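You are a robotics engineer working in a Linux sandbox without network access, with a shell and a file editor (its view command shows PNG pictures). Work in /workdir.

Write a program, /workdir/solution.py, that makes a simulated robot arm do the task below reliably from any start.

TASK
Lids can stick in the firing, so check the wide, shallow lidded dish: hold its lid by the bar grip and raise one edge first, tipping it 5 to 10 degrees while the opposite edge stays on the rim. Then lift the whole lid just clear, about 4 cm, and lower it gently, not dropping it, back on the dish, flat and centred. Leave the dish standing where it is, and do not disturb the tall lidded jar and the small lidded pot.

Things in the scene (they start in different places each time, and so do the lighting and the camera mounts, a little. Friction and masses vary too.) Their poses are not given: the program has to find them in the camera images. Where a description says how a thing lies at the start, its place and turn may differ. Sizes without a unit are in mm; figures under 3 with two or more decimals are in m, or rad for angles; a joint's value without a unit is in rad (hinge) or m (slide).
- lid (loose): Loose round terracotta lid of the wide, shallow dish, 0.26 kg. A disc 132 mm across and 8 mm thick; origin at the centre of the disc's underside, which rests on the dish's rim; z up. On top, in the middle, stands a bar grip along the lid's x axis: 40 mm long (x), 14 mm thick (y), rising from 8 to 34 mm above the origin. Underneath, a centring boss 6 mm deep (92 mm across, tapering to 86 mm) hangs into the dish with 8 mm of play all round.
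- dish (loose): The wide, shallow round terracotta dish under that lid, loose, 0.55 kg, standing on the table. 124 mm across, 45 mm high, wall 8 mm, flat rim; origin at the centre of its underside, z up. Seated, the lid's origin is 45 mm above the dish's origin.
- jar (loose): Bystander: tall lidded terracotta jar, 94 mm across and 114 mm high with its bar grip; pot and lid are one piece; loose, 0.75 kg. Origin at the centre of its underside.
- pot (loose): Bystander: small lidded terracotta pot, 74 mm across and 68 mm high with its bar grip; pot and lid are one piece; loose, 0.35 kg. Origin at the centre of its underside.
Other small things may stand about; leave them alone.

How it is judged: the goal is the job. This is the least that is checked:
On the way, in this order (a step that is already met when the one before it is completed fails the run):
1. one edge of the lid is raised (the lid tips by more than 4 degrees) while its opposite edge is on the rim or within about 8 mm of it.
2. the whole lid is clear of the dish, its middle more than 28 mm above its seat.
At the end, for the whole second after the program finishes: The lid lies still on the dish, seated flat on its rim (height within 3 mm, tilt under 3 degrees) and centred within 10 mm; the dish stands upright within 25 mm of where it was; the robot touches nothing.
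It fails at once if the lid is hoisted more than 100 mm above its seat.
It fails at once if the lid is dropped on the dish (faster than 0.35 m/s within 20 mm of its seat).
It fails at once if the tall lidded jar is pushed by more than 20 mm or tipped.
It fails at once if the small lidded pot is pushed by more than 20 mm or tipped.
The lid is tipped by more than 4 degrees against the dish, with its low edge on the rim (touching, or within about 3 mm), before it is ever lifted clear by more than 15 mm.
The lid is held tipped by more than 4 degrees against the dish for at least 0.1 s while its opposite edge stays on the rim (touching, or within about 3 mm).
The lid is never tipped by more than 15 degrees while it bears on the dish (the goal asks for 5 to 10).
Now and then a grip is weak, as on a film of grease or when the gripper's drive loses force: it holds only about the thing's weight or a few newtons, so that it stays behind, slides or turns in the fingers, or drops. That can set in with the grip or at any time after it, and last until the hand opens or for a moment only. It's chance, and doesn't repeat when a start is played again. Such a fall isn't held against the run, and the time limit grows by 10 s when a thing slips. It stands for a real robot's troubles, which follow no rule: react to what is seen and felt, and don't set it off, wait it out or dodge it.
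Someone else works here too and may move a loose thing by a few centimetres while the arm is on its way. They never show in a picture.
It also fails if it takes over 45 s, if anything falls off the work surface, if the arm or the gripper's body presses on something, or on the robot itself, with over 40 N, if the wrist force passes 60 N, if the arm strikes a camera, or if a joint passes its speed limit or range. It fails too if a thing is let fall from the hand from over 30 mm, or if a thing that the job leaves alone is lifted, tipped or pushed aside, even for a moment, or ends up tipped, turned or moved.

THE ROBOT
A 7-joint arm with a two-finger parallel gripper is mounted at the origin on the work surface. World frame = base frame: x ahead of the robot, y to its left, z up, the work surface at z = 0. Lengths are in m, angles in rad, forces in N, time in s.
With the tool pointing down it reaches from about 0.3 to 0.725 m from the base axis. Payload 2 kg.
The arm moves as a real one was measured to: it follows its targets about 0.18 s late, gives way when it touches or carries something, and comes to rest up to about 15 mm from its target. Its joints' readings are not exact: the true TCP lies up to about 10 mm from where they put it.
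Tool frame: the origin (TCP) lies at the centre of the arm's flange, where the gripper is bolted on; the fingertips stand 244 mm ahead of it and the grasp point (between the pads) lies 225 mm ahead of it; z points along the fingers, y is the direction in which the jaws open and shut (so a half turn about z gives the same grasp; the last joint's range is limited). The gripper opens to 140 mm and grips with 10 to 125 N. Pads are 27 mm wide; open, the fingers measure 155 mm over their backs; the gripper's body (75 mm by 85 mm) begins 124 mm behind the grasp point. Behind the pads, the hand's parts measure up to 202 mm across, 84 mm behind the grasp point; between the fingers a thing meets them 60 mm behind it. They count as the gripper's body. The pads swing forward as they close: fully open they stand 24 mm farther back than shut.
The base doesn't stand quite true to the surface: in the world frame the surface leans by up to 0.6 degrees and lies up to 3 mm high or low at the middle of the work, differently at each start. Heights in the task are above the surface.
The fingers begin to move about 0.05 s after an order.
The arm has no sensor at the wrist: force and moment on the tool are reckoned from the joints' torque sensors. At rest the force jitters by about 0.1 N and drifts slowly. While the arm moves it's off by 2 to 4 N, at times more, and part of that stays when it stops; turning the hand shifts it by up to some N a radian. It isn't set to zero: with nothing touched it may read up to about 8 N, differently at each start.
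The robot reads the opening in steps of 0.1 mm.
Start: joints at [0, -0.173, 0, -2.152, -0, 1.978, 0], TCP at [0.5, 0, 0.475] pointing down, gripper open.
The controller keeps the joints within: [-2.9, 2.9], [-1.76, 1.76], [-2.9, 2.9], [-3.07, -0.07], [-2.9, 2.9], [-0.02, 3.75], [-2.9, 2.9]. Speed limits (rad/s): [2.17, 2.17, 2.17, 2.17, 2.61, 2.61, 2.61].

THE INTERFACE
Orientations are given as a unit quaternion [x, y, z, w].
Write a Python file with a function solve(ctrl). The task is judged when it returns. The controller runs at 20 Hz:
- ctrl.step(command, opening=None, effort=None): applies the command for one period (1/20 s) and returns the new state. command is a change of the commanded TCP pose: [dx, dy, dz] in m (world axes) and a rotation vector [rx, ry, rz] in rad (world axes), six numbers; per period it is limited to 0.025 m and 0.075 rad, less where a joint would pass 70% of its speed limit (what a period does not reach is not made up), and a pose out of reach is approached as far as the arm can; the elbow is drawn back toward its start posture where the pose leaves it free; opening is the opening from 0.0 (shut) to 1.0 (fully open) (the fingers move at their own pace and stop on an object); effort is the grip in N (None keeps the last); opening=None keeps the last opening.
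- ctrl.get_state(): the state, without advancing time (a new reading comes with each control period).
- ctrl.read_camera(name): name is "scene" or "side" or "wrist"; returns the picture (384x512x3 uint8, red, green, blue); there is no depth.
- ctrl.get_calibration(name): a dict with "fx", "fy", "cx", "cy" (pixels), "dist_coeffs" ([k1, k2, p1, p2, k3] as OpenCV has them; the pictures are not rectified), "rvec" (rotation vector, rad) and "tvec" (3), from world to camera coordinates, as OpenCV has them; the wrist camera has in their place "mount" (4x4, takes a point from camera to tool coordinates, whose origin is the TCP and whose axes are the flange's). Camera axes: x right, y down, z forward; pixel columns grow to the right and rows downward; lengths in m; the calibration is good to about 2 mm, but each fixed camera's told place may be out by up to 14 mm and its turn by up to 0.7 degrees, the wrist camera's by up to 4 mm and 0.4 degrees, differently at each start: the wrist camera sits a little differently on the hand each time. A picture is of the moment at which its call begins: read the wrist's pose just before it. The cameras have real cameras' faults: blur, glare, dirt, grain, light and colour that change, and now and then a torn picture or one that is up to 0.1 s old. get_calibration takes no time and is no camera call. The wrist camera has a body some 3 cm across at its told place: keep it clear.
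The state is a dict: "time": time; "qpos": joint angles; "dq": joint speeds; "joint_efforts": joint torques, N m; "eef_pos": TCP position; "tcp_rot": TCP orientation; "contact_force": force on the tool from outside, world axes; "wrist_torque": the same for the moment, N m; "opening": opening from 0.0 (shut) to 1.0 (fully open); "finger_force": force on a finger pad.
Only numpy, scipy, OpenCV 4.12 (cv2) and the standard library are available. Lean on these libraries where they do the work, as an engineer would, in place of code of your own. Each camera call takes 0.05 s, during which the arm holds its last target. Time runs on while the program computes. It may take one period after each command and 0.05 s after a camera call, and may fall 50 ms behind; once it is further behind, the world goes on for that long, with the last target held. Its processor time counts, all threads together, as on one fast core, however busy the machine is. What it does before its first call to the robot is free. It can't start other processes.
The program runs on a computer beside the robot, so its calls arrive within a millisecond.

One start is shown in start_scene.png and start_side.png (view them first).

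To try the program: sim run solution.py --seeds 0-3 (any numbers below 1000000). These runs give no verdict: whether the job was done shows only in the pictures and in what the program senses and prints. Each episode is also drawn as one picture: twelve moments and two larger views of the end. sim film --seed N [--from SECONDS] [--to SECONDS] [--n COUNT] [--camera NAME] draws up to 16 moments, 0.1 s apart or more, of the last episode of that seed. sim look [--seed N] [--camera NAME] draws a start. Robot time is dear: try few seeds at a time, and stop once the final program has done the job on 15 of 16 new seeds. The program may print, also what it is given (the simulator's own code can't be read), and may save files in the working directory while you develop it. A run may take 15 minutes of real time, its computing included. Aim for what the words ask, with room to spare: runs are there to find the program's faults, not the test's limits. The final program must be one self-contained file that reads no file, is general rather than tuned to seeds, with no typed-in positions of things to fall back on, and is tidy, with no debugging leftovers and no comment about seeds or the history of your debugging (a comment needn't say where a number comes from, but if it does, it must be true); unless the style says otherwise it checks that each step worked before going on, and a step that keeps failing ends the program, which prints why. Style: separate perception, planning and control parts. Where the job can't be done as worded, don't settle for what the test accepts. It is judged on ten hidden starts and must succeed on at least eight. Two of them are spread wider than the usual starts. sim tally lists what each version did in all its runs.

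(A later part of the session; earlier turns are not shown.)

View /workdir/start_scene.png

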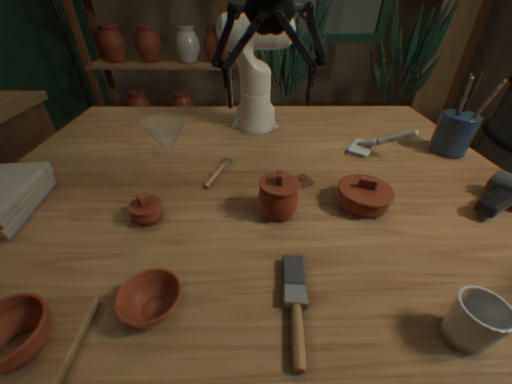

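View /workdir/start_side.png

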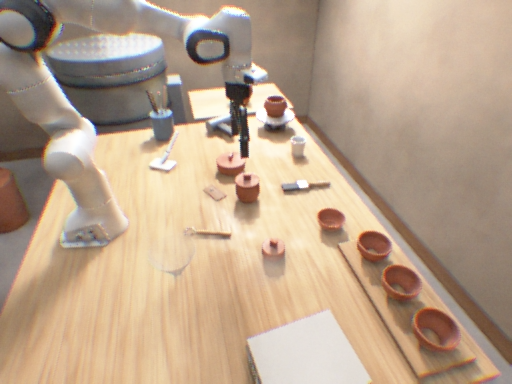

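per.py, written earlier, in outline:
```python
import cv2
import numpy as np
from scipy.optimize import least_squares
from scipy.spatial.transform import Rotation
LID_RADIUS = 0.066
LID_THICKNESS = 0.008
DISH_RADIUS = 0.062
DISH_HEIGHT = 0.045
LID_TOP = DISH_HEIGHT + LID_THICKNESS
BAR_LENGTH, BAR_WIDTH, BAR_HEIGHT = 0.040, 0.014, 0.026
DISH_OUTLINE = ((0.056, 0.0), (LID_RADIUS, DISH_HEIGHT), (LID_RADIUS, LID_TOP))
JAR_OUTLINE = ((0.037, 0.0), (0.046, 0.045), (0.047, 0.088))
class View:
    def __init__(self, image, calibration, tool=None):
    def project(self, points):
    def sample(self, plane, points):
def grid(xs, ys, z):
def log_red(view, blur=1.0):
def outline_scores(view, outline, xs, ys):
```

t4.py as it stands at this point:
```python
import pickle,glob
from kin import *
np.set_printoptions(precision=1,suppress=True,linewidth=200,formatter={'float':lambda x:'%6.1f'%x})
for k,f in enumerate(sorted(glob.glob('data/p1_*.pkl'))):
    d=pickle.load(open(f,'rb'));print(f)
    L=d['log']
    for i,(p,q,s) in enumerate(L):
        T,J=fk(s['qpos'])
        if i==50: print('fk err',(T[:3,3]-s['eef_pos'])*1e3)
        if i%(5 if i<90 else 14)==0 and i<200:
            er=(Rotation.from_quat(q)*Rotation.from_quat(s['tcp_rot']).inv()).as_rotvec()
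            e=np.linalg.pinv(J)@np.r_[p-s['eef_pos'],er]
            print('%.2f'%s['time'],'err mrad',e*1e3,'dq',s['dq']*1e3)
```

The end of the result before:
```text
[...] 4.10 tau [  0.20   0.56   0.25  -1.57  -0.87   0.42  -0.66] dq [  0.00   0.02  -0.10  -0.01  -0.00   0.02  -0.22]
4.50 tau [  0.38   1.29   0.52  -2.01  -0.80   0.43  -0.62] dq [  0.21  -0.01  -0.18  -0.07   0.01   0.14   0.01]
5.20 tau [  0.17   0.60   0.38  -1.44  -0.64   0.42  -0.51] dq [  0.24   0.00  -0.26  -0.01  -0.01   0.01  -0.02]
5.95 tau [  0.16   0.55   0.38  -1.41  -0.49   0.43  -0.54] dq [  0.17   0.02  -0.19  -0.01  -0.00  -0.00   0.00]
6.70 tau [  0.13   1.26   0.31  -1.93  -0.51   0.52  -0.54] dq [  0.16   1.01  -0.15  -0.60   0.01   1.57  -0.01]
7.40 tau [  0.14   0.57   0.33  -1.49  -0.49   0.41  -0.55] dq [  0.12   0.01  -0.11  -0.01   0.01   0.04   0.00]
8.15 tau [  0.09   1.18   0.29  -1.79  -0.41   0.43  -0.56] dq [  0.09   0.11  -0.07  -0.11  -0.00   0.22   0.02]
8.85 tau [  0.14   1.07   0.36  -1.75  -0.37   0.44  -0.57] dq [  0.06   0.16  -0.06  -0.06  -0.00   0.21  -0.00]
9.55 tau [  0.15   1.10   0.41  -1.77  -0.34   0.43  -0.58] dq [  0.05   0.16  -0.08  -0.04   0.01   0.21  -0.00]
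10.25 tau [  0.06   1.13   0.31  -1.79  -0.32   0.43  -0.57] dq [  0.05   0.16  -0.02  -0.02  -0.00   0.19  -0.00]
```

```bash
cd /workdir; cat >> per.py <<'E'

def frame(position, rotvec=(0,0,0)):
    T=np.eye(4);T[:3,:3]=Rotation.from_rotvec(rotvec).as_matrix();T[:3,3]=position;return T
def apply(T,p): return p@T[:3,:3].T+T[:3,3]
ANGLES=np.linspace(0,2*np.pi,144,endpoint=False)
SPOKES=np.stack([np.cos(ANGLES),np.sin(ANGLES),0*ANGLES],-1)
from scipy.ndimage import gaussian_filter
def fit_lid(view, guess, tilt=False, windows=(0.008,0.003), dbg=None):
    T=guess.copy()
    ring=view.sample(view.image,apply(T,SPOKES[:,None]*(LID_RADIUS+np.arange(.008,.02,.003))[:,None])).reshape(-1,3)
    ring=ring[np.isfinite(ring[:,0])]
    ring=ring[ring[:,1]>=np.median(ring[:,1])]
    k=np.median(ring[:,0]/(ring[:,1]+1e-3))
    clay=cv2.GaussianBlur(view.image[...,0]-np.float32(k)*view.image[...,1],(0,0),0.8)
    for w in windows:
        r=LID_RADIUS+np.arange(-w,w+1e-6,0.0002)
        prof=np.nan_to_num(view.sample(clay,apply(T,SPOKES[:,None]*r[:,None])))
        fall=-gaussian_filter(prof,(0.6,3),order=(0,1),mode=('wrap','nearest'))
        i=fall.argmax(1);s=fall.max(1)
        ok=(i>0)&(i<len(r)-1)&(s>0.3*np.percentile(s,80))
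        if ok.sum()<30:return None
        rays=apply(T,SPOKES[ok]*r[i[ok],None])-view.pos
        def pose(x): return T@frame(x[:3],(*x[3:],0) if tilt else (0,0,0))
        def res(x):
            P=pose(x);n=P[:3,2]
            hit=view.pos+rays*((P[:3,3]-view.pos)@n/(rays@n))[:,None]
            return (np.linalg.norm(hit-P[:3,3],axis=1)-LID_RADIUS)*1e3
        f=least_squares(res,np.zeros(5 if tilt else 3),loss='cauchy',f_scale=0.4 if w<0.005 else 1.0,x_scale=[.001]*3+[.02]*2*tilt,max_nfev=25)
        T=pose(f.x)
    inl=abs(f.fun)<0.7
    if dbg is not None: dbg.append((view.project(rays+view.pos),inl))
    return T,inl.sum()/len(ANGLES),f.fun[inl].std()

BAR_YAWS=np.radians(np.arange(0,180,2.))
def bar_scores(view,T):
    cell=0.0004
    grey=np.log(cv2.GaussianBlur(view.image.sum(2),(0,0),0.7)+10)
    g=np.arange(-75,76)*cell
    patch=np.nan_to_num(view.sample(grey,apply(T,grid(g,g,BAR_HEIGHT))))
    hl,hw=round(BAR_LENGTH/2/cell),round(BAR_WIDTH/2/cell)
    out=[]
    for yaw in BAR_YAWS:
        M=cv2.getRotationMatrix2D((75,75),-np.degrees(yaw),1)
        p=cv2.warpAffine(patch,M,patch.shape)
        def strength(ax,size):
            d=cv2.Sobel(p,cv2.CV_32F,ax,1-ax)
            m=cv2.blur(d,(1,size) if ax else (size,1))
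            return np.sqrt(cv2.GaussianBlur(abs(m),(0,0),1.2))
        side=strength(1,2*hl-9);end=strength(0,2*hw-5)
        c=np.arange(75-4,75+5)
        s=2*(side[np.ix_(c,c-hw)]+side[np.ix_(c,c+hw)])+end[np.ix_(c-hl,c)]+end[np.ix_(c+hl,c)]
        out.append(s.max())
    return np.array(out)
def pose_of(s):
    T=np.eye(4);T[:3,:3]=Rotation.from_quat(s['tcp_rot']).as_matrix();T[:3,3]=s['eef_pos'];return T
E
cat > t6.py <<'E'
import pickle,glob,time
from per import *
np.set_printoptions(precision=1,suppress=True,linewidth=200)
rows=[]
for k,f in enumerate(sorted(glob.glob('data/p1_*.pkl'))):
    d=pickle.load(open(f,'rb'));print(f);row=[]
    c=d['log'][-1][0]
    for i,(s,im) in enumerate(d['views']):
        v=View(im,d['cal']['wrist'],pose_of(s));dbg=[]
        t=time.time();T,q,sd=fit_lid(v,frame([c[0],c[1],LID_TOP]),dbg=dbg);t1=time.time()
        T5,q5,sd5=fit_lid(v,T,True,(0.003,));t2=time.time()
        b=bar_scores(v,T);t3=time.time();j=b.argmax()
        print(i,T[:3,3]*1e3,'%.2f %.2f'%(q,sd),T5[:3,3]*1e3,np.degrees(T5[:2,2]),'%.2f'%sd5,'yaw',2*j,'%.2f %.2f'%(b[j],np.roll(b,-j)[10:-10].max()),'t %.3f %.3f %.3f'%(t1-t,t2-t1,t3-t2),'tcp z %.1f'%(s['eef_pos'][2]*1e3))
        if i in(0,2,5,7):
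            o=np.clip(im*(150/np.percentile(im,80)),0,255).astype('u1')
            for p,g in zip(*dbg[0]):cv2.circle(o,tuple(np.round(p).astype(int).tolist()),1,(0,255,0) if g else (0,0,255),-1)
            B=apply(T@frame([0,0,BAR_HEIGHT],[0,0,BAR_YAWS[j]]),np.array([[1,1,0],[1,-1,0],[-1,-1,0],[-1,1,0]])*[.02,.007,0])
            for p in v.project(B):cv2.circle(o,tuple(np.round(p).astype(int).tolist()),1,(0,255,255),-1)
            row.append(o[80:360,90:370])
    rows.append(np.hstack(row))
cv2.imwrite('m0.png',cv2.resize(np.vstack(rows)[...,::-1],None,fx=1.5,fy=1.5))
E
python3 t6.py
```

View /workdir/m0.png

```text
data/p1_1799213565286.pkl
0 [587.8 -44.3  56.3] 0.95 0.25 [587.8 -44.2  55.2] [-1.1  1.1] 0.16 yaw 76 3.40 1.93 t 0.011 0.003 0.027 tcp z 430.8
1 [587.8 -44.3  56.2] 0.94 0.24 [587.8 -44.2  55. ] [-1.1  1.1] 0.16 yaw 76 3.42 1.93 t 0.006 0.003 0.027 tcp z 430.8
2 [588.  -44.3  54.8] 0.96 0.21 [587.9 -44.   55. ] [-0.5  1.4] 0.17 yaw 76 3.34 1.80 t 0.005 0.002 0.026 tcp z 373.0
3 [588.  -44.3  54.7] 0.97 0.22 [587.9 -44.   55. ] [-0.5  1.4] 0.15 yaw 76 3.35 1.81 t 0.005 0.002 0.026 tcp z 373.0
4 [587.9 -43.9  54.7] 0.81 0.18 [587.9 -43.7  55.2] [-0.   1.2] 0.14 yaw 76 3.25 1.74 t 0.005 0.002 0.026 tcp z 364.0
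5 [588.  -43.9  55.1] 0.74 0.19 [587.9 -43.7  55.2] [-0.1  1.1] 0.14 yaw 72 3.24 3.09 t 0.005 0.002 0.026 tcp z 364.1
6 [587.8 -42.4  54.4] 0.77 0.24 [587.6 -42.1  54.4] [-1.   1.6] 0.18 yaw 76 3.20 1.74 t 0.006 0.003 0.026 tcp z 318.7
7 [587.6 -41.5  54.4] 0.72 0.24 [587.4 -41.2  54.7] [-0.5  1.6] 0.15 yaw 76 3.09 1.73 t 0.005 0.003 0.026 tcp z 297.7
data/p1_1799213565412.pkl
0 [ 438.6 -274.8   51.1] 0.99 0.19 [ 438.6 -274.8   50.4] [-0.7  0.8] 0.17 yaw 166 4.13 2.16 t 0.005 0.002 0.026 tcp z 431.0
1 [ 438.6 -274.8   51.1] 1.00 0.16 [ 438.5 -274.7   50.5] [-0.6  0.7] 0.13 yaw 166 4.12 2.21 t 0.005 0.002 0.026 tcp z 431.0
2 [ 439.9 -277.4   50.4] 1.00 0.16 [ 439.8 -277.3   50.6] [-0.1  0.5] 0.15 yaw 166 3.63 2.23 t 0.005 0.002 0.026 tcp z 374.7
3 [ 439.9 -277.4   50.4] 1.00 0.17 [ 439.9 -277.3   50.6] [0.  0.6] 0.15 yaw 168 3.63 2.27 t 0.005 0.002 0.026 tcp z 374.7
4 [ 440.  -277.    50.1] 0.78 0.17 [ 439.9 -276.9   50.3] [-0.2  0.5] 0.16 yaw 166 3.33 2.16 t 0.005 0.002 0.026 tcp z 364.0
5 [ 440.1 -277.    50.3] 0.70 0.16 [ 440.  -276.9   50.4] [0.  0.7] 0.13 yaw 42 3.45 2.73 t 0.005 0.002 0.026 tcp z 364.0
6 [ 440.8 -275.5   50.1] 0.75 0.21 [ 440.7 -275.4   49.7] [-0.8  0.5] 0.17 yaw 166 3.57 2.46 t 0.005 0.002 0.026 tcp z 318.9
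7 [ 441.2 -274.6   50. ] 0.69 0.20 [ 441.1 -274.5   49.6] [-0.8  0.5] 0.16 yaw 168 3.64 2.64 t 0.005 0.002 0.026 tcp z 291.2
data/p1_1799213565537.pkl
0 [562.2 187.2  54.8] 1.00 0.21 [562.1 187.5  54.1] [-1.   1.3] 0.17 yaw 146 4.29 2.52 t 0.005 0.002 0.026 tcp z 430.5
1 [562.2 187.2  54.6] 1.00 0.21 [562.1 187.4  53.9] [-1.  1.] 0.16 yaw 146 4.29 2.42 t 0.005 0.002 0.026 tcp z 430.5
2 [563.  190.2  54.2] 0.99 0.22 [562.8 190.4  54.2] [-0.9  0.9] 0.17 yaw 146 4.11 2.54 t 0.005 0.002 0.026 tcp z 374.3
3 [563.  190.2  54.2] 0.99 0.20 [562.8 190.4  54.3] [-0.8  0.9] 0.17 yaw 146 4.12 2.54 t 0.005 0.002 0.026 tcp z 374.2
4 [562.8 190.7  54.2] 0.83 0.19 [562.7 190.9  54.3] [-0.5  1. ] 0.16 yaw 146 4.07 2.62 t 0.005 0.002 0.026 tcp z 364.0
5 [562.9 190.7  54.4] 0.74 0.19 [562.7 190.9  54.4] [-0.7  1.3] 0.15 yaw 146 3.28 2.95 t 0.005 0.002 0.026 tcp z 363.9
6 [562.  192.1  54.3] 0.81 0.18 [561.9 192.2  54.4] [-0.5  0.7] 0.16 yaw 146 3.87 2.54 t 0.005 0.002 0.026 tcp z 318.6
7 [561.4 192.9  54.1] 0.76 0.19 [561.4 193.   54.1] [-0.3  0.7] 0.17 yaw 146 3.80 2.61 t 0.005 0.002 0.027 tcp z 294.2
```

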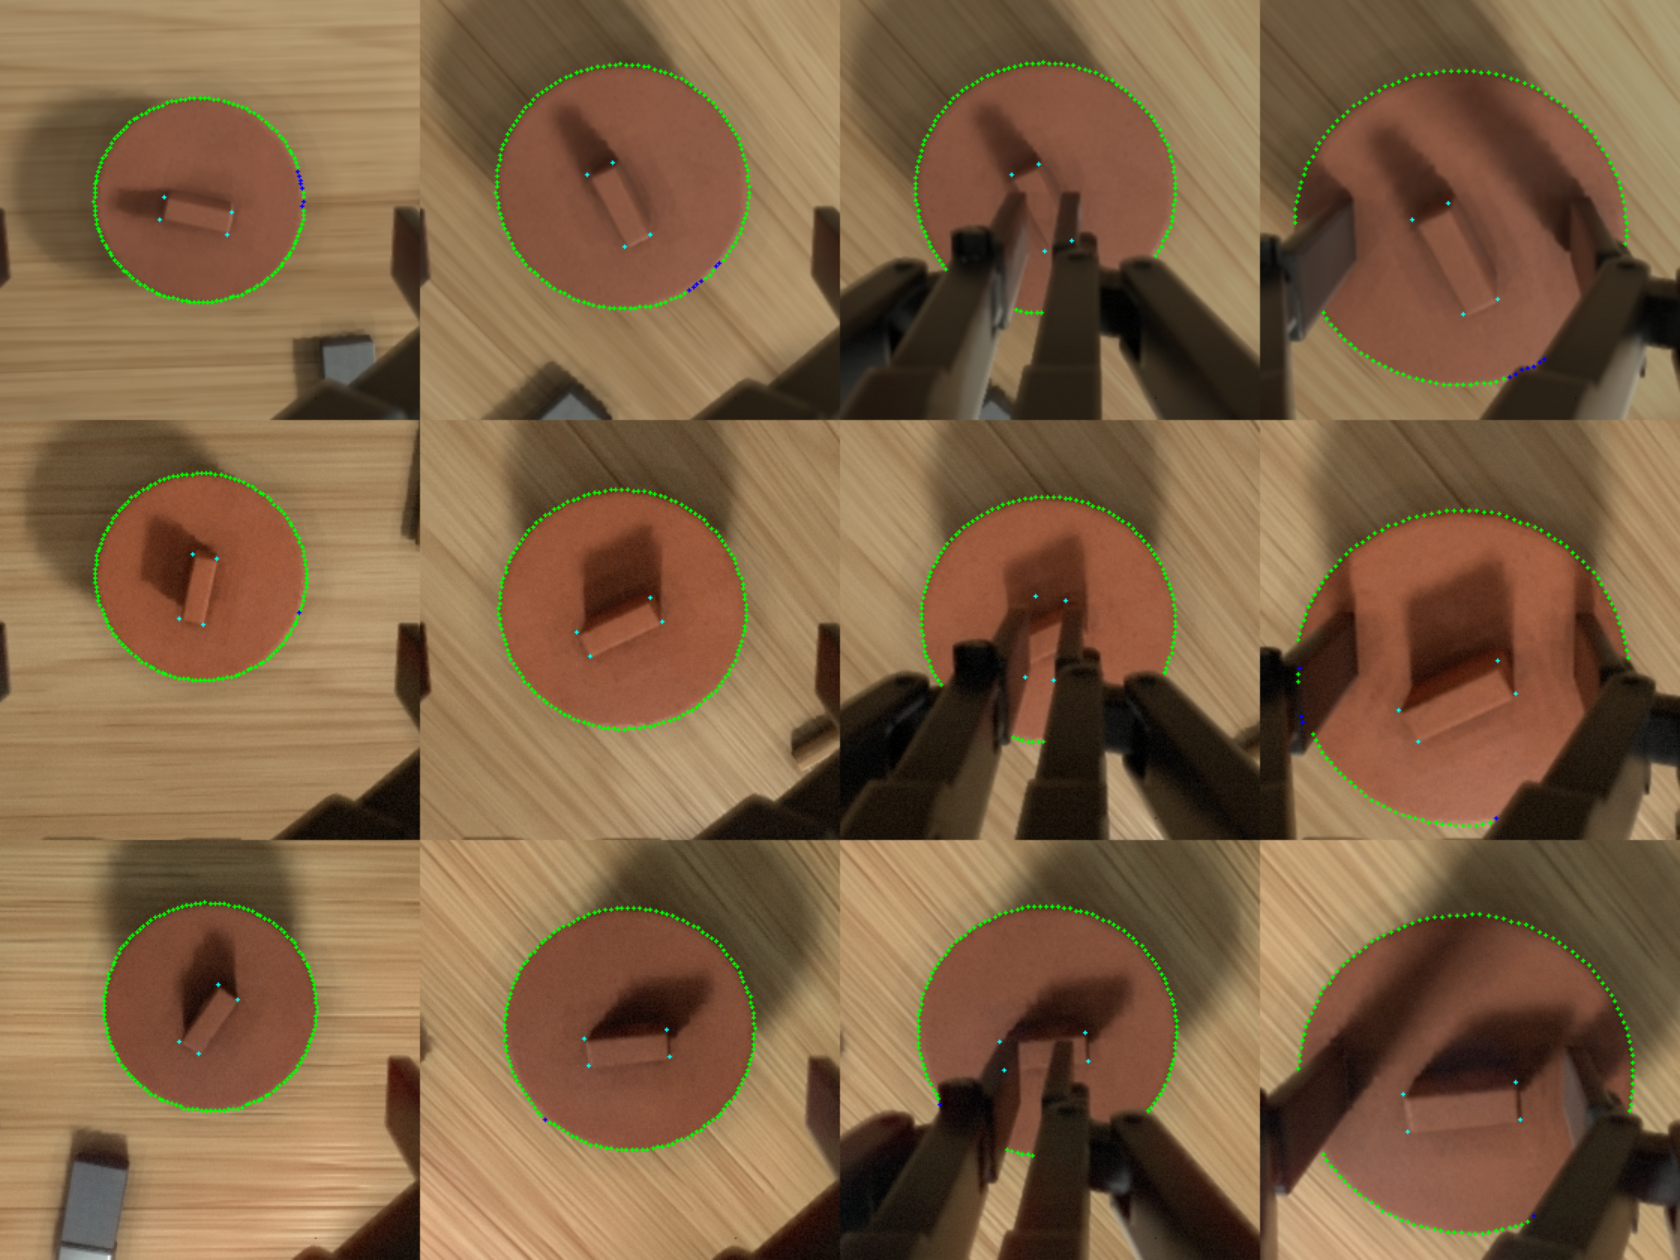

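```bash
cd /workdir; cat > solution.py <<'E'
"""Check that the lid of the wide dish is free: tip it, lift it clear, put it back.

The fixed cameras find the dish roughly. The wrist camera then measures the lid's
edge, both before the grasp and all the while it is held, so that a slip is seen.

Poses are 4x4 matrices with z up and x along the bar grip. A lid pose has its origin
at the centre of the lid's visible edge, a hand pose between the shut fingertips.
"""
from collections import deque

import cv2
import numpy as np
from scipy.ndimage import gaussian_filter, maximum_filter
from scipy.optimize import least_squares
from scipy.spatial.transform import Rotation

# The things (m)
LID_RADIUS = 0.066
LID_THICKNESS = 0.008
LID_TOP = 0.053
RIM_RADIUS = 0.062
LID_PLAY = 0.008
BAR_LENGTH, BAR_WIDTH, BAR_HEIGHT = 0.040, 0.014, 0.026
# Outlines of round things, as (radius, height) of their circles, the top one last
LID_OUTLINE = ((LID_RADIUS, LID_TOP),)
DISH_OUTLINE = ((0.056, 0.0), (LID_RADIUS, LID_TOP - LID_THICKNESS), (LID_RADIUS, LID_TOP))

# The robot
PERIOD = 0.05
ARM_LAG = 0.18
REACH = (0.30, 0.725)
STROKE = 0.140
TOOL_TO_HAND = np.array([[1, 0, 0, 0], [0, -1, 0, 0], [0, 0, -1, 0.244], [0, 0, 0, 1.0]])

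# The job
SURVEY_HEIGHT = 0.135       # fingertips above the lid; clears the tall jar
HOVER_HEIGHT = 0.048        # clears the bar grip
GRASP_HEIGHT = 0.008
READY_OPENING = 0.056       # keeps the fingers within the lid's footprint
GRIP_FORCE = 60.0
TIP_ANGLE = np.radians(7.5)
LIFT_HEIGHT = 0.040
PRESS_DEPTH = 0.003         # aimed this far into the rim; the force limit stops the hand
PRESS_FORCE = 2.0
SLIP_DISTANCE = 0.003
SLIP_ANGLE = np.radians(3.0)
MAX_ATTEMPTS = 5


class StepFailed(Exception):
    """A step did not have the effect it should have had."""


class Slipped(StepFailed):
    """The lid has moved in the fingers or left them."""


# ---------------------------------------------------------------- geometry

def frame(position=(0, 0, 0), rotvec=(0, 0, 0)):
    pose = np.eye(4)
    pose[:3, :3] = Rotation.from_rotvec(rotvec).as_matrix()
    pose[:3, 3] = position
    return pose


def transform(pose, points):
    return points @ pose[:3, :3].T + pose[:3, 3]


def difference(goal, start):
    """Shift and rotation vector, in world axes, that take start to goal."""
    turn = Rotation.from_matrix(goal[:3, :3] @ start[:3, :3].T).as_rotvec()
    return np.r_[goal[:3, 3] - start[:3, 3], turn]


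def displaced(pose, change):
    """The pose after a change of the kind that difference() returns."""
    moved = frame(pose[:3, 3] + change[:3], change[3:])
    moved[:3, :3] = moved[:3, :3] @ pose[:3, :3]
    return moved


def raised(pose, height):
    return pose @ frame((0, 0, height))


def heading(pose):
    return np.arctan2(pose[1, 0], pose[0, 0])


def tilt_between(a, b):
    return np.arccos(np.clip(a[:3, 2] @ b[:3, 2], -1, 1))


def position_in(reference, pose):
    """Distance of pose from the z axis of reference, and its height along it."""
    x, y, z = (np.linalg.inv(reference) @ pose)[:3, 3]
    return np.hypot(x, y), z


def grid(xs, ys, z):
    x, y = np.meshgrid(xs, ys, indexing="ij")
    return np.stack([x, y, np.full_like(x, z)], -1)


def median_pose(poses):
    return displaced(poses[0], np.median([difference(p, poses[0]) for p in poses], axis=0))


# -------------------------------------------------------------- perception

class View:
    """A picture and the pose of the camera that took it."""

    def __init__(self, image, calibration, hand=None):
        self.image = image.astype(np.float32)
        self.calibration = calibration
        self.hand = hand
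        if hand is None:
            self.pose = np.linalg.inv(frame(calibration["tvec"], calibration["rvec"]))
        else:
            self.pose = hand @ np.linalg.inv(TOOL_TO_HAND) @ np.asarray(calibration["mount"])
        self.eye = self.pose[:3, 3]

    def sample(self, picture, points):
        """Values of picture at a 2-D array of world points; NaN where they are out of view."""
        c = self.calibration
        local = transform(np.linalg.inv(self.pose), points)
        matrix = np.array([[c["fx"], 0, c["cx"]], [0, c["fy"], c["cy"]], [0, 0, 1]])
        pixels, _ = cv2.projectPoints(local.reshape(-1, 3), np.zeros(3), np.zeros(3), matrix,
                                      np.asarray(c["dist_coeffs"], float))
        pixels = pixels.reshape(*points.shape[:2], 2).astype(np.float32)
        return cv2.remap(picture, pixels, None, cv2.INTER_LINEAR, borderValue=(np.nan,) * 4)


def outline_scores(view, outline, xs, ys, bearings=None):
    """How well a terracotta thing of this outline, standing at each (x, y), fits the view.

    The score, 1 at best, is the fall in redness across the silhouette's border.
    """
    if bearings is None:
        bearings = np.linspace(0, 2 * np.pi, 24, endpoint=False)
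    cell, margin, top = xs[1] - xs[0], 0.13, outline[-1][1]
    map_xs = np.arange(xs[0] - margin, xs[-1] + margin, cell)
    map_ys = np.arange(ys[0] - margin, ys[-1] + margin, cell)
    smooth = cv2.GaussianBlur(view.image, (0, 0), 1.0) + 4
    red = view.sample(np.log(smooth[..., 0] / smooth[..., 1]), grid(map_xs, map_ys, top))
    red = np.clip((red - np.nanmedian(red)) / 0.3, -0.3, 1)

    def red_at(points):
        index = ((points - (map_xs[0], map_ys[0])) / cell).astype(np.float32)
        return cv2.remap(red, index[..., 1], index[..., 0], cv2.INTER_LINEAR)

    # Seen from the camera, each circle of the outline is a circle in the plane of the top one.
    scales = np.array([(view.eye[2] - top) / (view.eye[2] - z) for _, z in outline])
    radii = scales * [r for r, _ in outline]
    centres = view.eye[:2] + scales[:, None, None, None] * (grid(xs, ys, 0) - view.eye)[..., :2]
    falls = []
    for bearing in bearings:
        out = np.array([np.cos(bearing), np.sin(bearing)])
        outermost = np.argmax(centres @ out + radii[:, None, None], axis=0)[..., None]
        border = np.take_along_axis(centres, outermost[None], 0)[0] + radii[outermost] * out
        fall = red_at(border - 0.006 * out) - red_at(border + 0.006 * out)
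        falls.append(np.clip(2 * np.nan_to_num(fall), -0.4, 1))
    return np.mean(falls, axis=0)


def dish_candidates(scene, side):
    """Likely places (x, y) of the lidded dish within reach, the best first."""
    limit = REACH[1] + 0.04
    xs, ys = np.arange(0.2, limit, 0.006), np.arange(-0.55, 0.55, 0.006)
    # The side camera is farther off and the hand may hide the dish from it, so it counts less.
    scores = outline_scores(scene, DISH_OUTLINE, xs, ys)
    scores += 0.4 * maximum_filter(outline_scores(side, DISH_OUTLINE, xs, ys), 7)
    places = grid(xs, ys, 0)[..., :2]
    peaks = (scores == maximum_filter(scores, 21)) & (scores > 0.45)
    peaks &= np.linalg.norm(places, axis=-1) < limit
    return places[peaks][np.argsort(-scores[peaks])]


def best_place(view, outline, near, span, cell, bearings=None):
    steps = np.arange(-span, span, cell)
    xs, ys = near[0] + steps, near[1] + steps
    scores = gaussian_filter(outline_scores(view, outline, xs, ys, bearings), 0.003 / cell)
    i, j = np.unravel_index(scores.argmax(), scores.shape)
    return np.array([xs[i], ys[j]])


def dish_foot(scene, near):
    """The dish's place from its side facing the camera, which a raised lid does not hide."""
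    towards = scene.eye[:2] - near
    bearings = np.arctan2(towards[1], towards[0]) + np.linspace(-1.3, 1.3, 17)
    return best_place(scene, (DISH_OUTLINE[0], (RIM_RADIUS, LID_TOP - LID_THICKNESS)),
                      near, 0.07, 0.002, bearings)


def fit_lid(view, guess):
    """The lid's pose, fitted to its edge near a guess, or None. The heading is the guess's."""
    angles = np.linspace(0, 2 * np.pi, 144, endpoint=False)
    spokes = np.stack([np.cos(angles), np.sin(angles), np.zeros_like(angles)], -1)

    def along_spokes(picture, pose, radii):
        return view.sample(picture, transform(pose, spokes[:, None] * radii[:, None]))

    # Red in excess of the table's own tint: about zero on wood, in shadow and on the fingers.
    around = along_spokes(view.image, guess, LID_RADIUS + np.arange(0.010, 0.022, 0.003))
    around = around[np.isfinite(around[..., 0])]
    if len(around) == 0:
        return None
    table = around[around[:, 1] >= np.median(around[:, 1])]
    tint = np.median(table[:, 0] / (table[:, 1] + 1e-3))
    clay = cv2.GaussianBlur(view.image[..., 0] - tint * view.image[..., 1], (0, 0), 0.8)

    pose = guess
    for window, tolerance, unknowns in ((0.012, 0.0015, 3), (0.005, 0.0007, 5), (0.003, 0.0004, 5)):
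        radii = LID_RADIUS + np.arange(-window, window, 0.00025)
        profiles = np.nan_to_num(along_spokes(clay, pose, radii))
        fall = -gaussian_filter(profiles, (0.6, 2.5), order=(0, 1), mode=("wrap", "nearest"))
        at, strength = fall.argmax(1), fall.max(1)
        found = (at > 0) & (at < len(radii) - 1) & (strength > 0.3 * np.percentile(strength, 80))
        if found.mean() < 0.3:
            return None
        rays = transform(pose, spokes[found] * radii[at[found], None]) - view.eye

        def adjusted(x):
            x = np.pad(x, (0, 6 - len(x)))
            return pose @ frame(x[:3], x[3:] / LID_RADIUS)

        def misses(x):
            lid = adjusted(x)
            centre, normal = lid[:3, 3] - view.eye, lid[:3, 2]
            hits = rays * (centre @ normal / (rays @ normal))[:, None]
            return (np.linalg.norm(hits - centre, axis=1) - LID_RADIUS) / tolerance

        fit = least_squares(misses, np.zeros(unknowns), loss="cauchy", x_scale=0.002, max_nfev=20)
        pose = adjusted(fit.x)
    return pose if np.sum(np.abs(fit.fun) < 2) > 0.45 * len(angles) else None


def search_lid(view, near):
    """The pose of the lid lying on the dish within some centimetres of a place, or None."""
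    place = best_place(view, LID_OUTLINE, near, 0.08, 0.003)
    lid = fit_lid(view, frame((*place, LID_TOP)))
    # A round thing of another size is fitted at a wrong height.
    return lid if lid is not None and abs(lid[2, 3] - LID_TOP) < 0.022 else None


def turned_to_bar(views, lid):
    """The lid pose turned so that x lies along the bar grip, or None if no bar stands out."""
    cell, middle = 0.0004, 75
    steps = np.arange(-middle, middle + 1) * cell
    points = transform(lid, grid(steps, steps, BAR_HEIGHT))
    greys = [view.sample(np.log(cv2.GaussianBlur(view.image.sum(2), (0, 0), 0.7) + 10), points)
             for view in views]
    patch = np.nan_to_num(np.median(greys, axis=0))
    half_length, half_width = round(BAR_LENGTH / 2 / cell), round(BAR_WIDTH / 2 / cell)
    centre = np.arange(middle - 4, middle + 5)

    def straight_edges(picture, dx, dy, length):
        slope = cv2.Sobel(picture, cv2.CV_32F, dx, dy)
        slope = cv2.blur(slope, (1, length) if dx else (length, 1))
        return np.sqrt(cv2.GaussianBlur(np.abs(slope), (0, 0), 1.2))

    def score(degrees):
        turn = cv2.getRotationMatrix2D((middle, middle), -float(degrees), 1)
        turned = cv2.warpAffine(patch, turn, patch.shape)
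        sides = straight_edges(turned, 1, 0, 2 * half_length - 9)
        ends = straight_edges(turned, 0, 1, 2 * half_width - 5)
        return np.max(sum(2 * sides[np.ix_(centre, centre + sign * half_width)]
                          + ends[np.ix_(centre + sign * half_length, centre)] for sign in (-1, 1)))

    angles = np.arange(0, 180, 2)
    scores = np.array([score(angle) for angle in angles])
    if scores.max() < 1.3 * np.median(scores):
        return None
    return lid @ frame(rotvec=(0, 0, np.radians(angles[scores.argmax()])))


class Eyes:
    """Takes pictures and turns them into places and poses."""

    def __init__(self, ctrl):
        self.ctrl = ctrl

    def view(self, name):
        hand = hand_pose(self.ctrl.get_state()) if name == "wrist" else None
        return View(self.ctrl.read_camera(name), self.ctrl.get_calibration(name), hand)

    def dish_candidates(self):
        return dish_candidates(self.view("scene"), self.view("side"))

    def dish_foot(self, near):
        return np.median([dish_foot(self.view("scene"), near) for _ in range(3)], axis=0)

    def resting_lid(self, near):
        """The pose of the lid on the dish near a place, from three agreeing pictures."""
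        views, lids = [], []
        for _ in range(6):
            view = self.view("wrist")
            lid = fit_lid(view, lids[-1]) if lids else None
            lid = search_lid(view, near) if lid is None else lid
            if lid is None:
                continue
            if lids and position_in(lids[-1], lid)[0] > 0.005:
                views, lids = [], []
            views.append(view)
            lids.append(lid)
            if len(lids) == 3:
                lid = turned_to_bar(views, median_pose(lids))
                if lid is None:
                    raise StepFailed("no bar grip is to be seen on the lid")
                return lid
        raise StepFailed("the wrist camera does not see the lid")

    def lid_in_hand(self, guess, pictures=1):
        """The lid's pose relative to the hand, found near a guess, or None."""
        poses = []
        for _ in range(pictures):
            view = self.view("wrist")
            lid = fit_lid(view, view.hand @ guess)
            if lid is not None:
                poses.append(np.linalg.inv(view.hand) @ lid)
        return median_pose(poses) if poses else None


# ---------------------------------------------------------------- planning

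def survey_pose(place, yaw):
    return frame((*place, LID_TOP + SURVEY_HEIGHT), (0, 0, yaw))


def facing(lid, yaw):
    """Of the two half-turn twins of a lid pose, the one that heads nearer to yaw."""
    return lid if np.cos(heading(lid) - yaw) >= 0 else lid @ frame(rotvec=(0, 0, np.pi))


def turned_like(pose, other):
    """The pose turned about its own z axis to the heading of another."""
    return pose @ frame(rotvec=(0, 0, heading(np.linalg.inv(pose) @ other)))


def hinge_side(seat):
    """Side (+1 or -1 along y) of the low edge: the one that leans the wrist to mid reach."""
    outward = seat[:2, 1] @ seat[:2, 3] > 0
    far = np.linalg.norm(seat[:2, 3]) > np.mean(REACH)
    return 1 if outward != far else -1


def hinge_point(side):
    """Where the tipped lid bears on the rim, in the lid's frame."""
    return np.array([0, side * RIM_RADIUS, -LID_THICKNESS])


def tipped(seat, side, angle):
    """The lid tipped about the hinge, which runs parallel to the bar so that the pads
    bear the moment on their faces, not by friction."""
    hinge = hinge_point(side)
    return seat @ frame(hinge) @ frame(rotvec=(-side * angle, 0, 0)) @ frame(-hinge)


def straight(start, goal):
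    change = difference(goal, start)
    return lambda share: displaced(start, share * change)


def travel_time(start, goal, speed):
    change = difference(goal, start)
    return 0.3 + max(np.linalg.norm(change[:3]) / speed, np.linalg.norm(change[3:]) / 0.9)


def lies_flat(lid, seat):
    return abs(position_in(seat, lid)[1]) < 0.0025 and tilt_between(lid, seat) < np.radians(2.2)


# ----------------------------------------------------------------- control

def hand_pose(state):
    tool = frame(state["eef_pos"], Rotation.from_quat(state["tcp_rot"]).as_rotvec())
    return tool @ TOOL_TO_HAND


class Arm:
    """Servos the fingertips to a target, making up for the friction in the joints."""

    GAIN = 0.5
    INTEGRAL_GAIN = 4.0         # 1/s
    FORCE_GAIN = 0.004          # m/s per N
    TRIM_LIMIT = np.array([0.035] * 3 + [0.07] * 3)

    def __init__(self, ctrl):
        self.ctrl = ctrl
        self.target = self.hand
        self.command = self.target @ np.linalg.inv(TOOL_TO_HAND)
        self.history = deque([(self.time, self.target)])
        self.trim = np.zeros(6)
        self.opening = STROKE
        self.free_force = 0.0
        self.force_limit = None

    @property
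    def time(self):
        return self.ctrl.get_state()["time"]

    @property
    def hand(self):
        return hand_pose(self.ctrl.get_state())

    @property
    def gap(self):
        return self.ctrl.get_state()["opening"] * STROKE

    @property
    def push(self):
        """Upward force on the hand, beyond what it felt at the last tare."""
        return self.ctrl.get_state()["contact_force"][2] - self.free_force

    def tare(self):
        self.free_force += self.push

    def step(self, target):
        now = self.time
        while len(self.history) > 1 and self.history[1][0] <= now - ARM_LAG:
            self.history.popleft()
        error = difference(self.history[0][1], self.hand)
        rate = self.INTEGRAL_GAIN * error
        if self.force_limit is not None:
            rate[2] = max(rate[2], self.FORCE_GAIN * (self.push - self.force_limit))
        self.trim = np.clip(self.trim + rate * PERIOD, -self.TRIM_LIMIT, self.TRIM_LIMIT)
        wanted = displaced(target, self.trim + self.GAIN * error) @ np.linalg.inv(TOOL_TO_HAND)
        change = difference(wanted, self.command)
        change /= max(1, np.linalg.norm(change[:3]) / 0.024, np.linalg.norm(change[3:]) / 0.072)
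        self.ctrl.step(change, self.opening / STROKE, GRIP_FORCE)
        self.command = displaced(self.command, change)
        self.target = target
        self.history.append((now, target))

    def follow(self, path, duration, watch=None):
        """Run along path(0..1) with smooth ends. watch() is called each period and may raise."""
        start, share = self.time, 0.0
        while share < 1:
            share = min(1.0, (self.time - start + PERIOD) / duration)
            self.step(path(share * share * (3 - 2 * share)))
            if watch:
                watch()

    def move(self, goal, speed, watch=None):
        self.follow(straight(self.target, goal), travel_time(self.target, goal, speed), watch)

    def hold(self, duration, watch=None):
        target = self.target
        self.follow(lambda _: target, duration, watch)

    def settle(self, tolerance, timeout=1.2, watch=None):
        """Hold until the hand is at its target; an angle counts as it would at the lid's edge."""
        end = self.time + timeout
        self.hold(ARM_LAG, watch)
        while self.time < end:
            error = difference(self.target, self.hand)
            if max(np.linalg.norm(error[:3]), LID_RADIUS * np.linalg.norm(error[3:])) < tolerance:
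                break
            self.hold(PERIOD, watch)

    def stop(self):
        """Make the present pose the target."""
        self.target = self.hand
        self.history = deque([(self.time, self.target)])

    def move_fingers(self, opening, speed=0.08):
        while abs(self.opening - opening) > 1e-6:
            self.opening += np.clip(opening - self.opening, -speed * PERIOD, speed * PERIOD)
            self.step(self.target)
        self.hold(0.2)


class Grip:
    """The lid in the fingers: where it sits, and whether it stays there."""

    LOOK_EVERY = 0.24

    def __init__(self, arm, eyes, lid):
        self.arm, self.eyes = arm, eyes
        if not self.holds_bar():
            raise StepFailed(f"the fingers closed to {arm.gap * 1000:.0f} mm, not on the bar")
        self.original = eyes.lid_in_hand(np.linalg.inv(arm.hand) @ lid, 3)
        if self.original is None:
            raise StepFailed("the lid is not to be seen in the fingers")
        self.latest = self.original
        self.last_look = arm.time

    def holds_bar(self):
        return abs(self.arm.gap - BAR_WIDTH) < 0.006

    @property
    def lid(self):
        return self.arm.hand @ self.latest

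    def hand_for(self, lid):
        return lid @ np.linalg.inv(self.original)

    def has_moved(self, pose):
        return (pose is None or tilt_between(pose, self.original) > SLIP_ANGLE
                or np.linalg.norm(difference(pose, self.original)[:3]) > SLIP_DISTANCE)

    def look(self, pictures):
        pose = self.eyes.lid_in_hand(self.latest, pictures)
        self.last_look = self.arm.time
        if pose is not None:
            self.latest = pose
        return pose

    def check(self):
        if self.has_moved(self.look(3)):
            raise Slipped("the lid slipped in the fingers")

    def watch(self):
        if self.arm.gap < BAR_WIDTH / 2:
            raise Slipped("the lid left the fingers")
        if self.arm.time - self.last_look > self.LOOK_EVERY and self.has_moved(self.look(1)):
            self.check()


# ---------------------------------------------------------------- sequence

class LidCheck:
    """The steps of the job, each checked, and the recovery when one fails."""

    def __init__(self, ctrl):
        self.arm, self.eyes = Arm(ctrl), Eyes(ctrl)
        self.lid = None         # the lid as last seen at rest
        self.seat = None        # its pose when it lies properly on the dish
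        self.foot = None        # where the scene camera saw the dish at that time
        self.grip = None
        self.tip_done = False

    def report(self, text):
        print(f"{self.arm.time:5.1f} s  {text}")

    def run(self):
        for _ in range(MAX_ATTEMPTS):
            try:
                if self.lid is None:
                    self.find()
                self.grasp()
                if not self.tip_done:
                    self.tip()
                self.lift()
                self.lower()
                self.release()
                self.inspect()
                self.withdraw()
                return
            except StepFailed as failure:
                self.report(f"failed: {failure}")
                self.recover()
        self.withdraw()
        self.report(f"giving up after {MAX_ATTEMPTS} attempts")

    def find(self):
        """Look down on the likely places until one of them shows the wide lid."""
        self.arm.opening = STROKE
        for place in self.eyes.dish_candidates()[:2]:
            self.arm.move(survey_pose(place, heading(self.arm.target)), 0.25)
            self.arm.settle(0.004)
            try:
                lid = self.eyes.resting_lid(place)
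            except StepFailed as failure:
                self.report(f"at {place.round(3)}: {failure}")
                continue
            self.lid = facing(lid, np.arctan2(place[1], place[0]))
            self.report(f"lid found at {self.lid[:3, 3].round(3)}")
            return
        raise StepFailed("the wide dish was not found")

    def look_again(self):
        """Update the resting lid's pose; says whether it is about where it was taken to be."""
        expected, self.lid = self.lid, None
        self.lid = facing(self.eyes.resting_lid(expected[:2, 3]), heading(expected))
        change = difference(self.lid, expected)
        return np.linalg.norm(change[:3]) < 0.008 and abs(change[5]) < np.radians(10)

    def grasp(self):
        arm = self.arm
        arm.opening = READY_OPENING
        for _ in range(4):
            arm.move(raised(self.lid, HOVER_HEIGHT), 0.10)
            arm.settle(0.002)
            if self.look_again():
                break
            self.report("the lid is not where it was; following it")
        else:
            raise StepFailed("the lid does not stay in one place")

        def stop_on_contact():
            if arm.push > 6.0:
                raise StepFailed("the fingers met something on the way down")

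        arm.tare()
        arm.move(raised(self.lid, GRASP_HEIGHT), 0.045, stop_on_contact)
        arm.settle(0.002, watch=stop_on_contact)
        if not self.look_again():
            raise StepFailed("the lid was moved just before the grasp")
        arm.move(raised(self.lid, GRASP_HEIGHT), 0.03, stop_on_contact)
        arm.settle(0.001, 0.6, stop_on_contact)
        self.note_seat()
        arm.tare()
        arm.force_limit = PRESS_FORCE
        arm.move_fingers(BAR_WIDTH / 2, 0.07)
        arm.opening = 0.0
        arm.hold(0.15)
        self.grip = Grip(arm, self.eyes, self.lid)

    def note_seat(self):
        """The lid's first pose is its seat, unless it now lies flat beyond its play from it,
        which means that the dish was moved."""
        if self.seat is None or (lies_flat(self.lid, self.seat)
                                 and position_in(self.seat, self.lid)[0] > LID_PLAY + 0.003):
            self.seat = self.lid
            self.foot = self.eyes.dish_foot(self.seat[:2, 3])
        self.seat = turned_like(self.seat, self.lid)

    def tip(self):
        arm, grip, seat = self.arm, self.grip, self.seat
        side = hinge_side(seat)

        def path(share):
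            depth = PRESS_DEPTH * min(1.0, 4 * share)
            return grip.hand_for(tipped(raised(seat, -depth), side, share * TIP_ANGLE))

        arm.move(path(0), 0.02, grip.watch)
        arm.follow(path, 2.2, grip.watch)
        arm.hold(0.6, grip.watch)
        grip.check()
        angle = np.degrees(tilt_between(grip.lid, seat))
        hinge = frame(hinge_point(side))
        gap = position_in(seat @ hinge, grip.lid @ hinge)[1]
        result = f"lid tipped {angle:.1f} degrees, low edge {gap * 1000:+.1f} mm from the rim"
        if not (5.5 < angle < 10 and gap < 0.0025):
            raise StepFailed(result)
        self.report(result)
        self.tip_done = True

    def lift(self):
        arm, grip = self.arm, self.grip

        def watch():
            if arm.push < -25.0:
                raise StepFailed("the lid is stuck")
            grip.watch()

        arm.move(grip.hand_for(raised(self.seat, LIFT_HEIGHT)), 0.03, watch)
        arm.settle(0.002, watch=watch)
        grip.check()
        height = position_in(self.seat, grip.lid)[1]
        result = f"lid lifted {height * 1000:.0f} mm"
        if abs(height - LIFT_HEIGHT) > 0.007:
            raise StepFailed(result)
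        self.report(result)

    def lower(self):
        """Put the lid on its seat; if it lands high, see where the dish is and try once more."""
        for last_try in (False, True):
            self.touch_down(self.grip.watch)
            self.grip.check()
            height = position_in(self.seat, self.grip.lid)[1]
            if height < 0.003:
                return
            result = f"the lid landed {height * 1000:.0f} mm above its seat"
            if last_try:
                raise StepFailed(result)
            self.report(result)
            self.lift()
            foot = self.eyes.dish_foot(self.seat[:2, 3])
            self.seat = frame((*(foot - self.foot), 0)) @ self.seat
            self.foot = foot
            self.lift()

    def touch_down(self, watch=None):
        arm, grip = self.arm, self.grip
        height = min(0.010, max(0.0, position_in(self.seat, grip.lid)[1]))
        arm.move(grip.hand_for(raised(self.seat, height)), 0.035, watch)
        arm.settle(0.0015, 0.6, watch)
        arm.move(grip.hand_for(raised(self.seat, -PRESS_DEPTH)), 0.013, watch)
        end = arm.time + 1.2
        arm.hold(0.3, watch)
        while arm.push < PRESS_FORCE / 2 and arm.time < end:
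            arm.hold(PERIOD, watch)

    def release(self):
        self.arm.stop()
        self.arm.move_fingers(READY_OPENING)
        self.arm.force_limit = None
        self.grip = None

    def inspect(self):
        self.look_again()
        offset, height = position_in(self.seat, self.lid)
        result = (f"lid back {offset * 1000:.1f} mm off centre, {height * 1000:+.1f} mm high, "
                  f"tilted {np.degrees(tilt_between(self.lid, self.seat)):.1f} degrees")
        if offset > 0.005 or not lies_flat(self.lid, self.seat):
            raise StepFailed(result)
        self.report(result)

    def recover(self):
        """Set down whatever is held, let go and rise clear of the bar."""
        arm, grip = self.arm, self.grip
        arm.stop()
        if grip is not None and arm.gap > BAR_WIDTH / 2:
            grip.original = grip.latest

            def stop_if_lost():
                if arm.gap < BAR_WIDTH / 2:
                    raise Slipped("the lid left the fingers")

            try:
                self.touch_down(stop_if_lost)
            except Slipped as failure:
                self.report(str(failure))
        if arm.opening < READY_OPENING:
            self.release()
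        self.rise_to(HOVER_HEIGHT if self.lid is not None else SURVEY_HEIGHT)

    def withdraw(self):
        self.rise_to(SURVEY_HEIGHT)

    def rise_to(self, height):
        here = self.arm.target
        top = max(here[2, 3], LID_TOP + height)
        self.arm.move(frame((*here[:2, 3], top), (0, 0, heading(here))), 0.12)
        self.arm.settle(0.005)


def solve(ctrl):
    LidCheck(ctrl).run()
E
cat > wrap.py <<'E'

# ---- development recorder
import pickle as _pk, time as _tm
_solve = solve
class _Rec:
    def __init__(s,c): s.c=c; s.log=[]; s.pics=[]; s.job=None; s.mem=[]
    def step(s,cmd,op=None,eff=None):
        cmd,op,eff=_inject(s,cmd,op,eff)
        st=s.c.step(cmd,op,eff); j=s.job
        s.log.append(dict(st=st,tgt=j.arm.target,trim=j.arm.trim.copy(),push=j.arm.push,seat=j.seat,latest=None if j.grip is None else j.grip.latest,orig=None if j.grip is None else j.grip.original,op=op)); return st
    def get_state(s): return s.c.get_state()
    def get_calibration(s,n): return s.c.get_calibration(n)
    def read_camera(s,n):
        st=s.c.get_state(); im=s.c.read_camera(n); s.pics.append((n,st,im)); return im
def _inject(s,cmd,op,eff): return cmd,op,eff
def solve(ctrl):
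    r=_Rec(ctrl); r.job=LidCheck(r); tag=str(int(_tm.time()*1000))[-8:]
    print('tag',tag)
    try: r.job.run()
    finally:
        _pk.dump(dict(log=r.log,pics=r.pics,cal={n:ctrl.get_calibration(n) for n in('scene','side','wrist')}),open(f'/workdir/data/r_{tag}.pkl','wb'))
E
cat > show.py <<'E'
import sys,pickle
from solution import *
np.set_printoptions(linewidth=220,formatter={'float':lambda x:'%5.1f'%x})
d=pickle.load(open(f'data/r_{sys.argv[1]}.pkl','rb'));t0,t1,n=float(sys.argv[2]),float(sys.argv[3]),int(sys.argv[4])
for l in [l for l in d['log'] if t0<=l['st']['time']<=t1][::n]:
    s=l['st'];h=hand_pose(s);e=difference(l['tgt'],h)
    o='%5.2f z%6.1f err %s %s F %s push %5.1f gap %5.1f ff %4.0f'%(s['time'],h[2,3]*1e3,e[:3]*1e3,np.degrees(e[3:]),s['contact_force'][:2],l['push'],s['opening']*140,s['finger_force'])
    if l['latest'] is not None:
        L=np.linalg.inv(l['seat'])@h@l['latest'];a=tilt_between(L,np.eye(4));dd=difference(l['latest'],l['orig'])
        o+=' lid %s tilt %4.1f low %5.1f slip %s %s'%(L[:3,3]*1e3,np.degrees(a),(L[2,3]-.062*np.sin(a))*1e3,dd[:3]*1e3,np.degrees(dd[3:5]))
    print(o)
E
cat solution.py wrap.py > dev.py; sim run dev.py --seeds 1,4
```

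```text
seed 1: ran (21.4 s, 0.4 s of it while the program computed)
  peaks (forces smoothed over 0.04 s; joint_speed as a share of its limit): {'wrist_N': 6.02, 'joint_speed': 0.31}
  printed:
    tag 13941189
      2.5 s  lid found at [0.562 0.187 0.054]
     12.0 s  lid tipped 7.2 degrees, low edge -0.9 mm from the rim
     14.1 s  lid lifted 40 mm
     18.5 s  lid back 0.2 mm off centre, +0.1 mm high, tilted 0.1 degrees
seed 4: ran (21.36 s, 0.36 s of it while the program computed)
  peaks (forces smoothed over 0.04 s; joint_speed as a share of its limit): {'wrist_N': 6.78, 'joint_speed': 0.44}
  printed:
    tag 13941190
      1.9 s  lid found at [ 0.588 -0.044  0.055]
     11.2 s  lid tipped 7.7 degrees, low edge +0.5 mm from the rim
     14.1 s  lid lifted 40 mm
     18.5 s  lid back 0.6 mm off centre, +0.0 mm high, tilted 0.1 degrees
seed 1 drawn, picture: /workdir/pics/film_15_1.png
seed 4 drawn, picture: /workdir/pics/film_15_4.png
2 run
```

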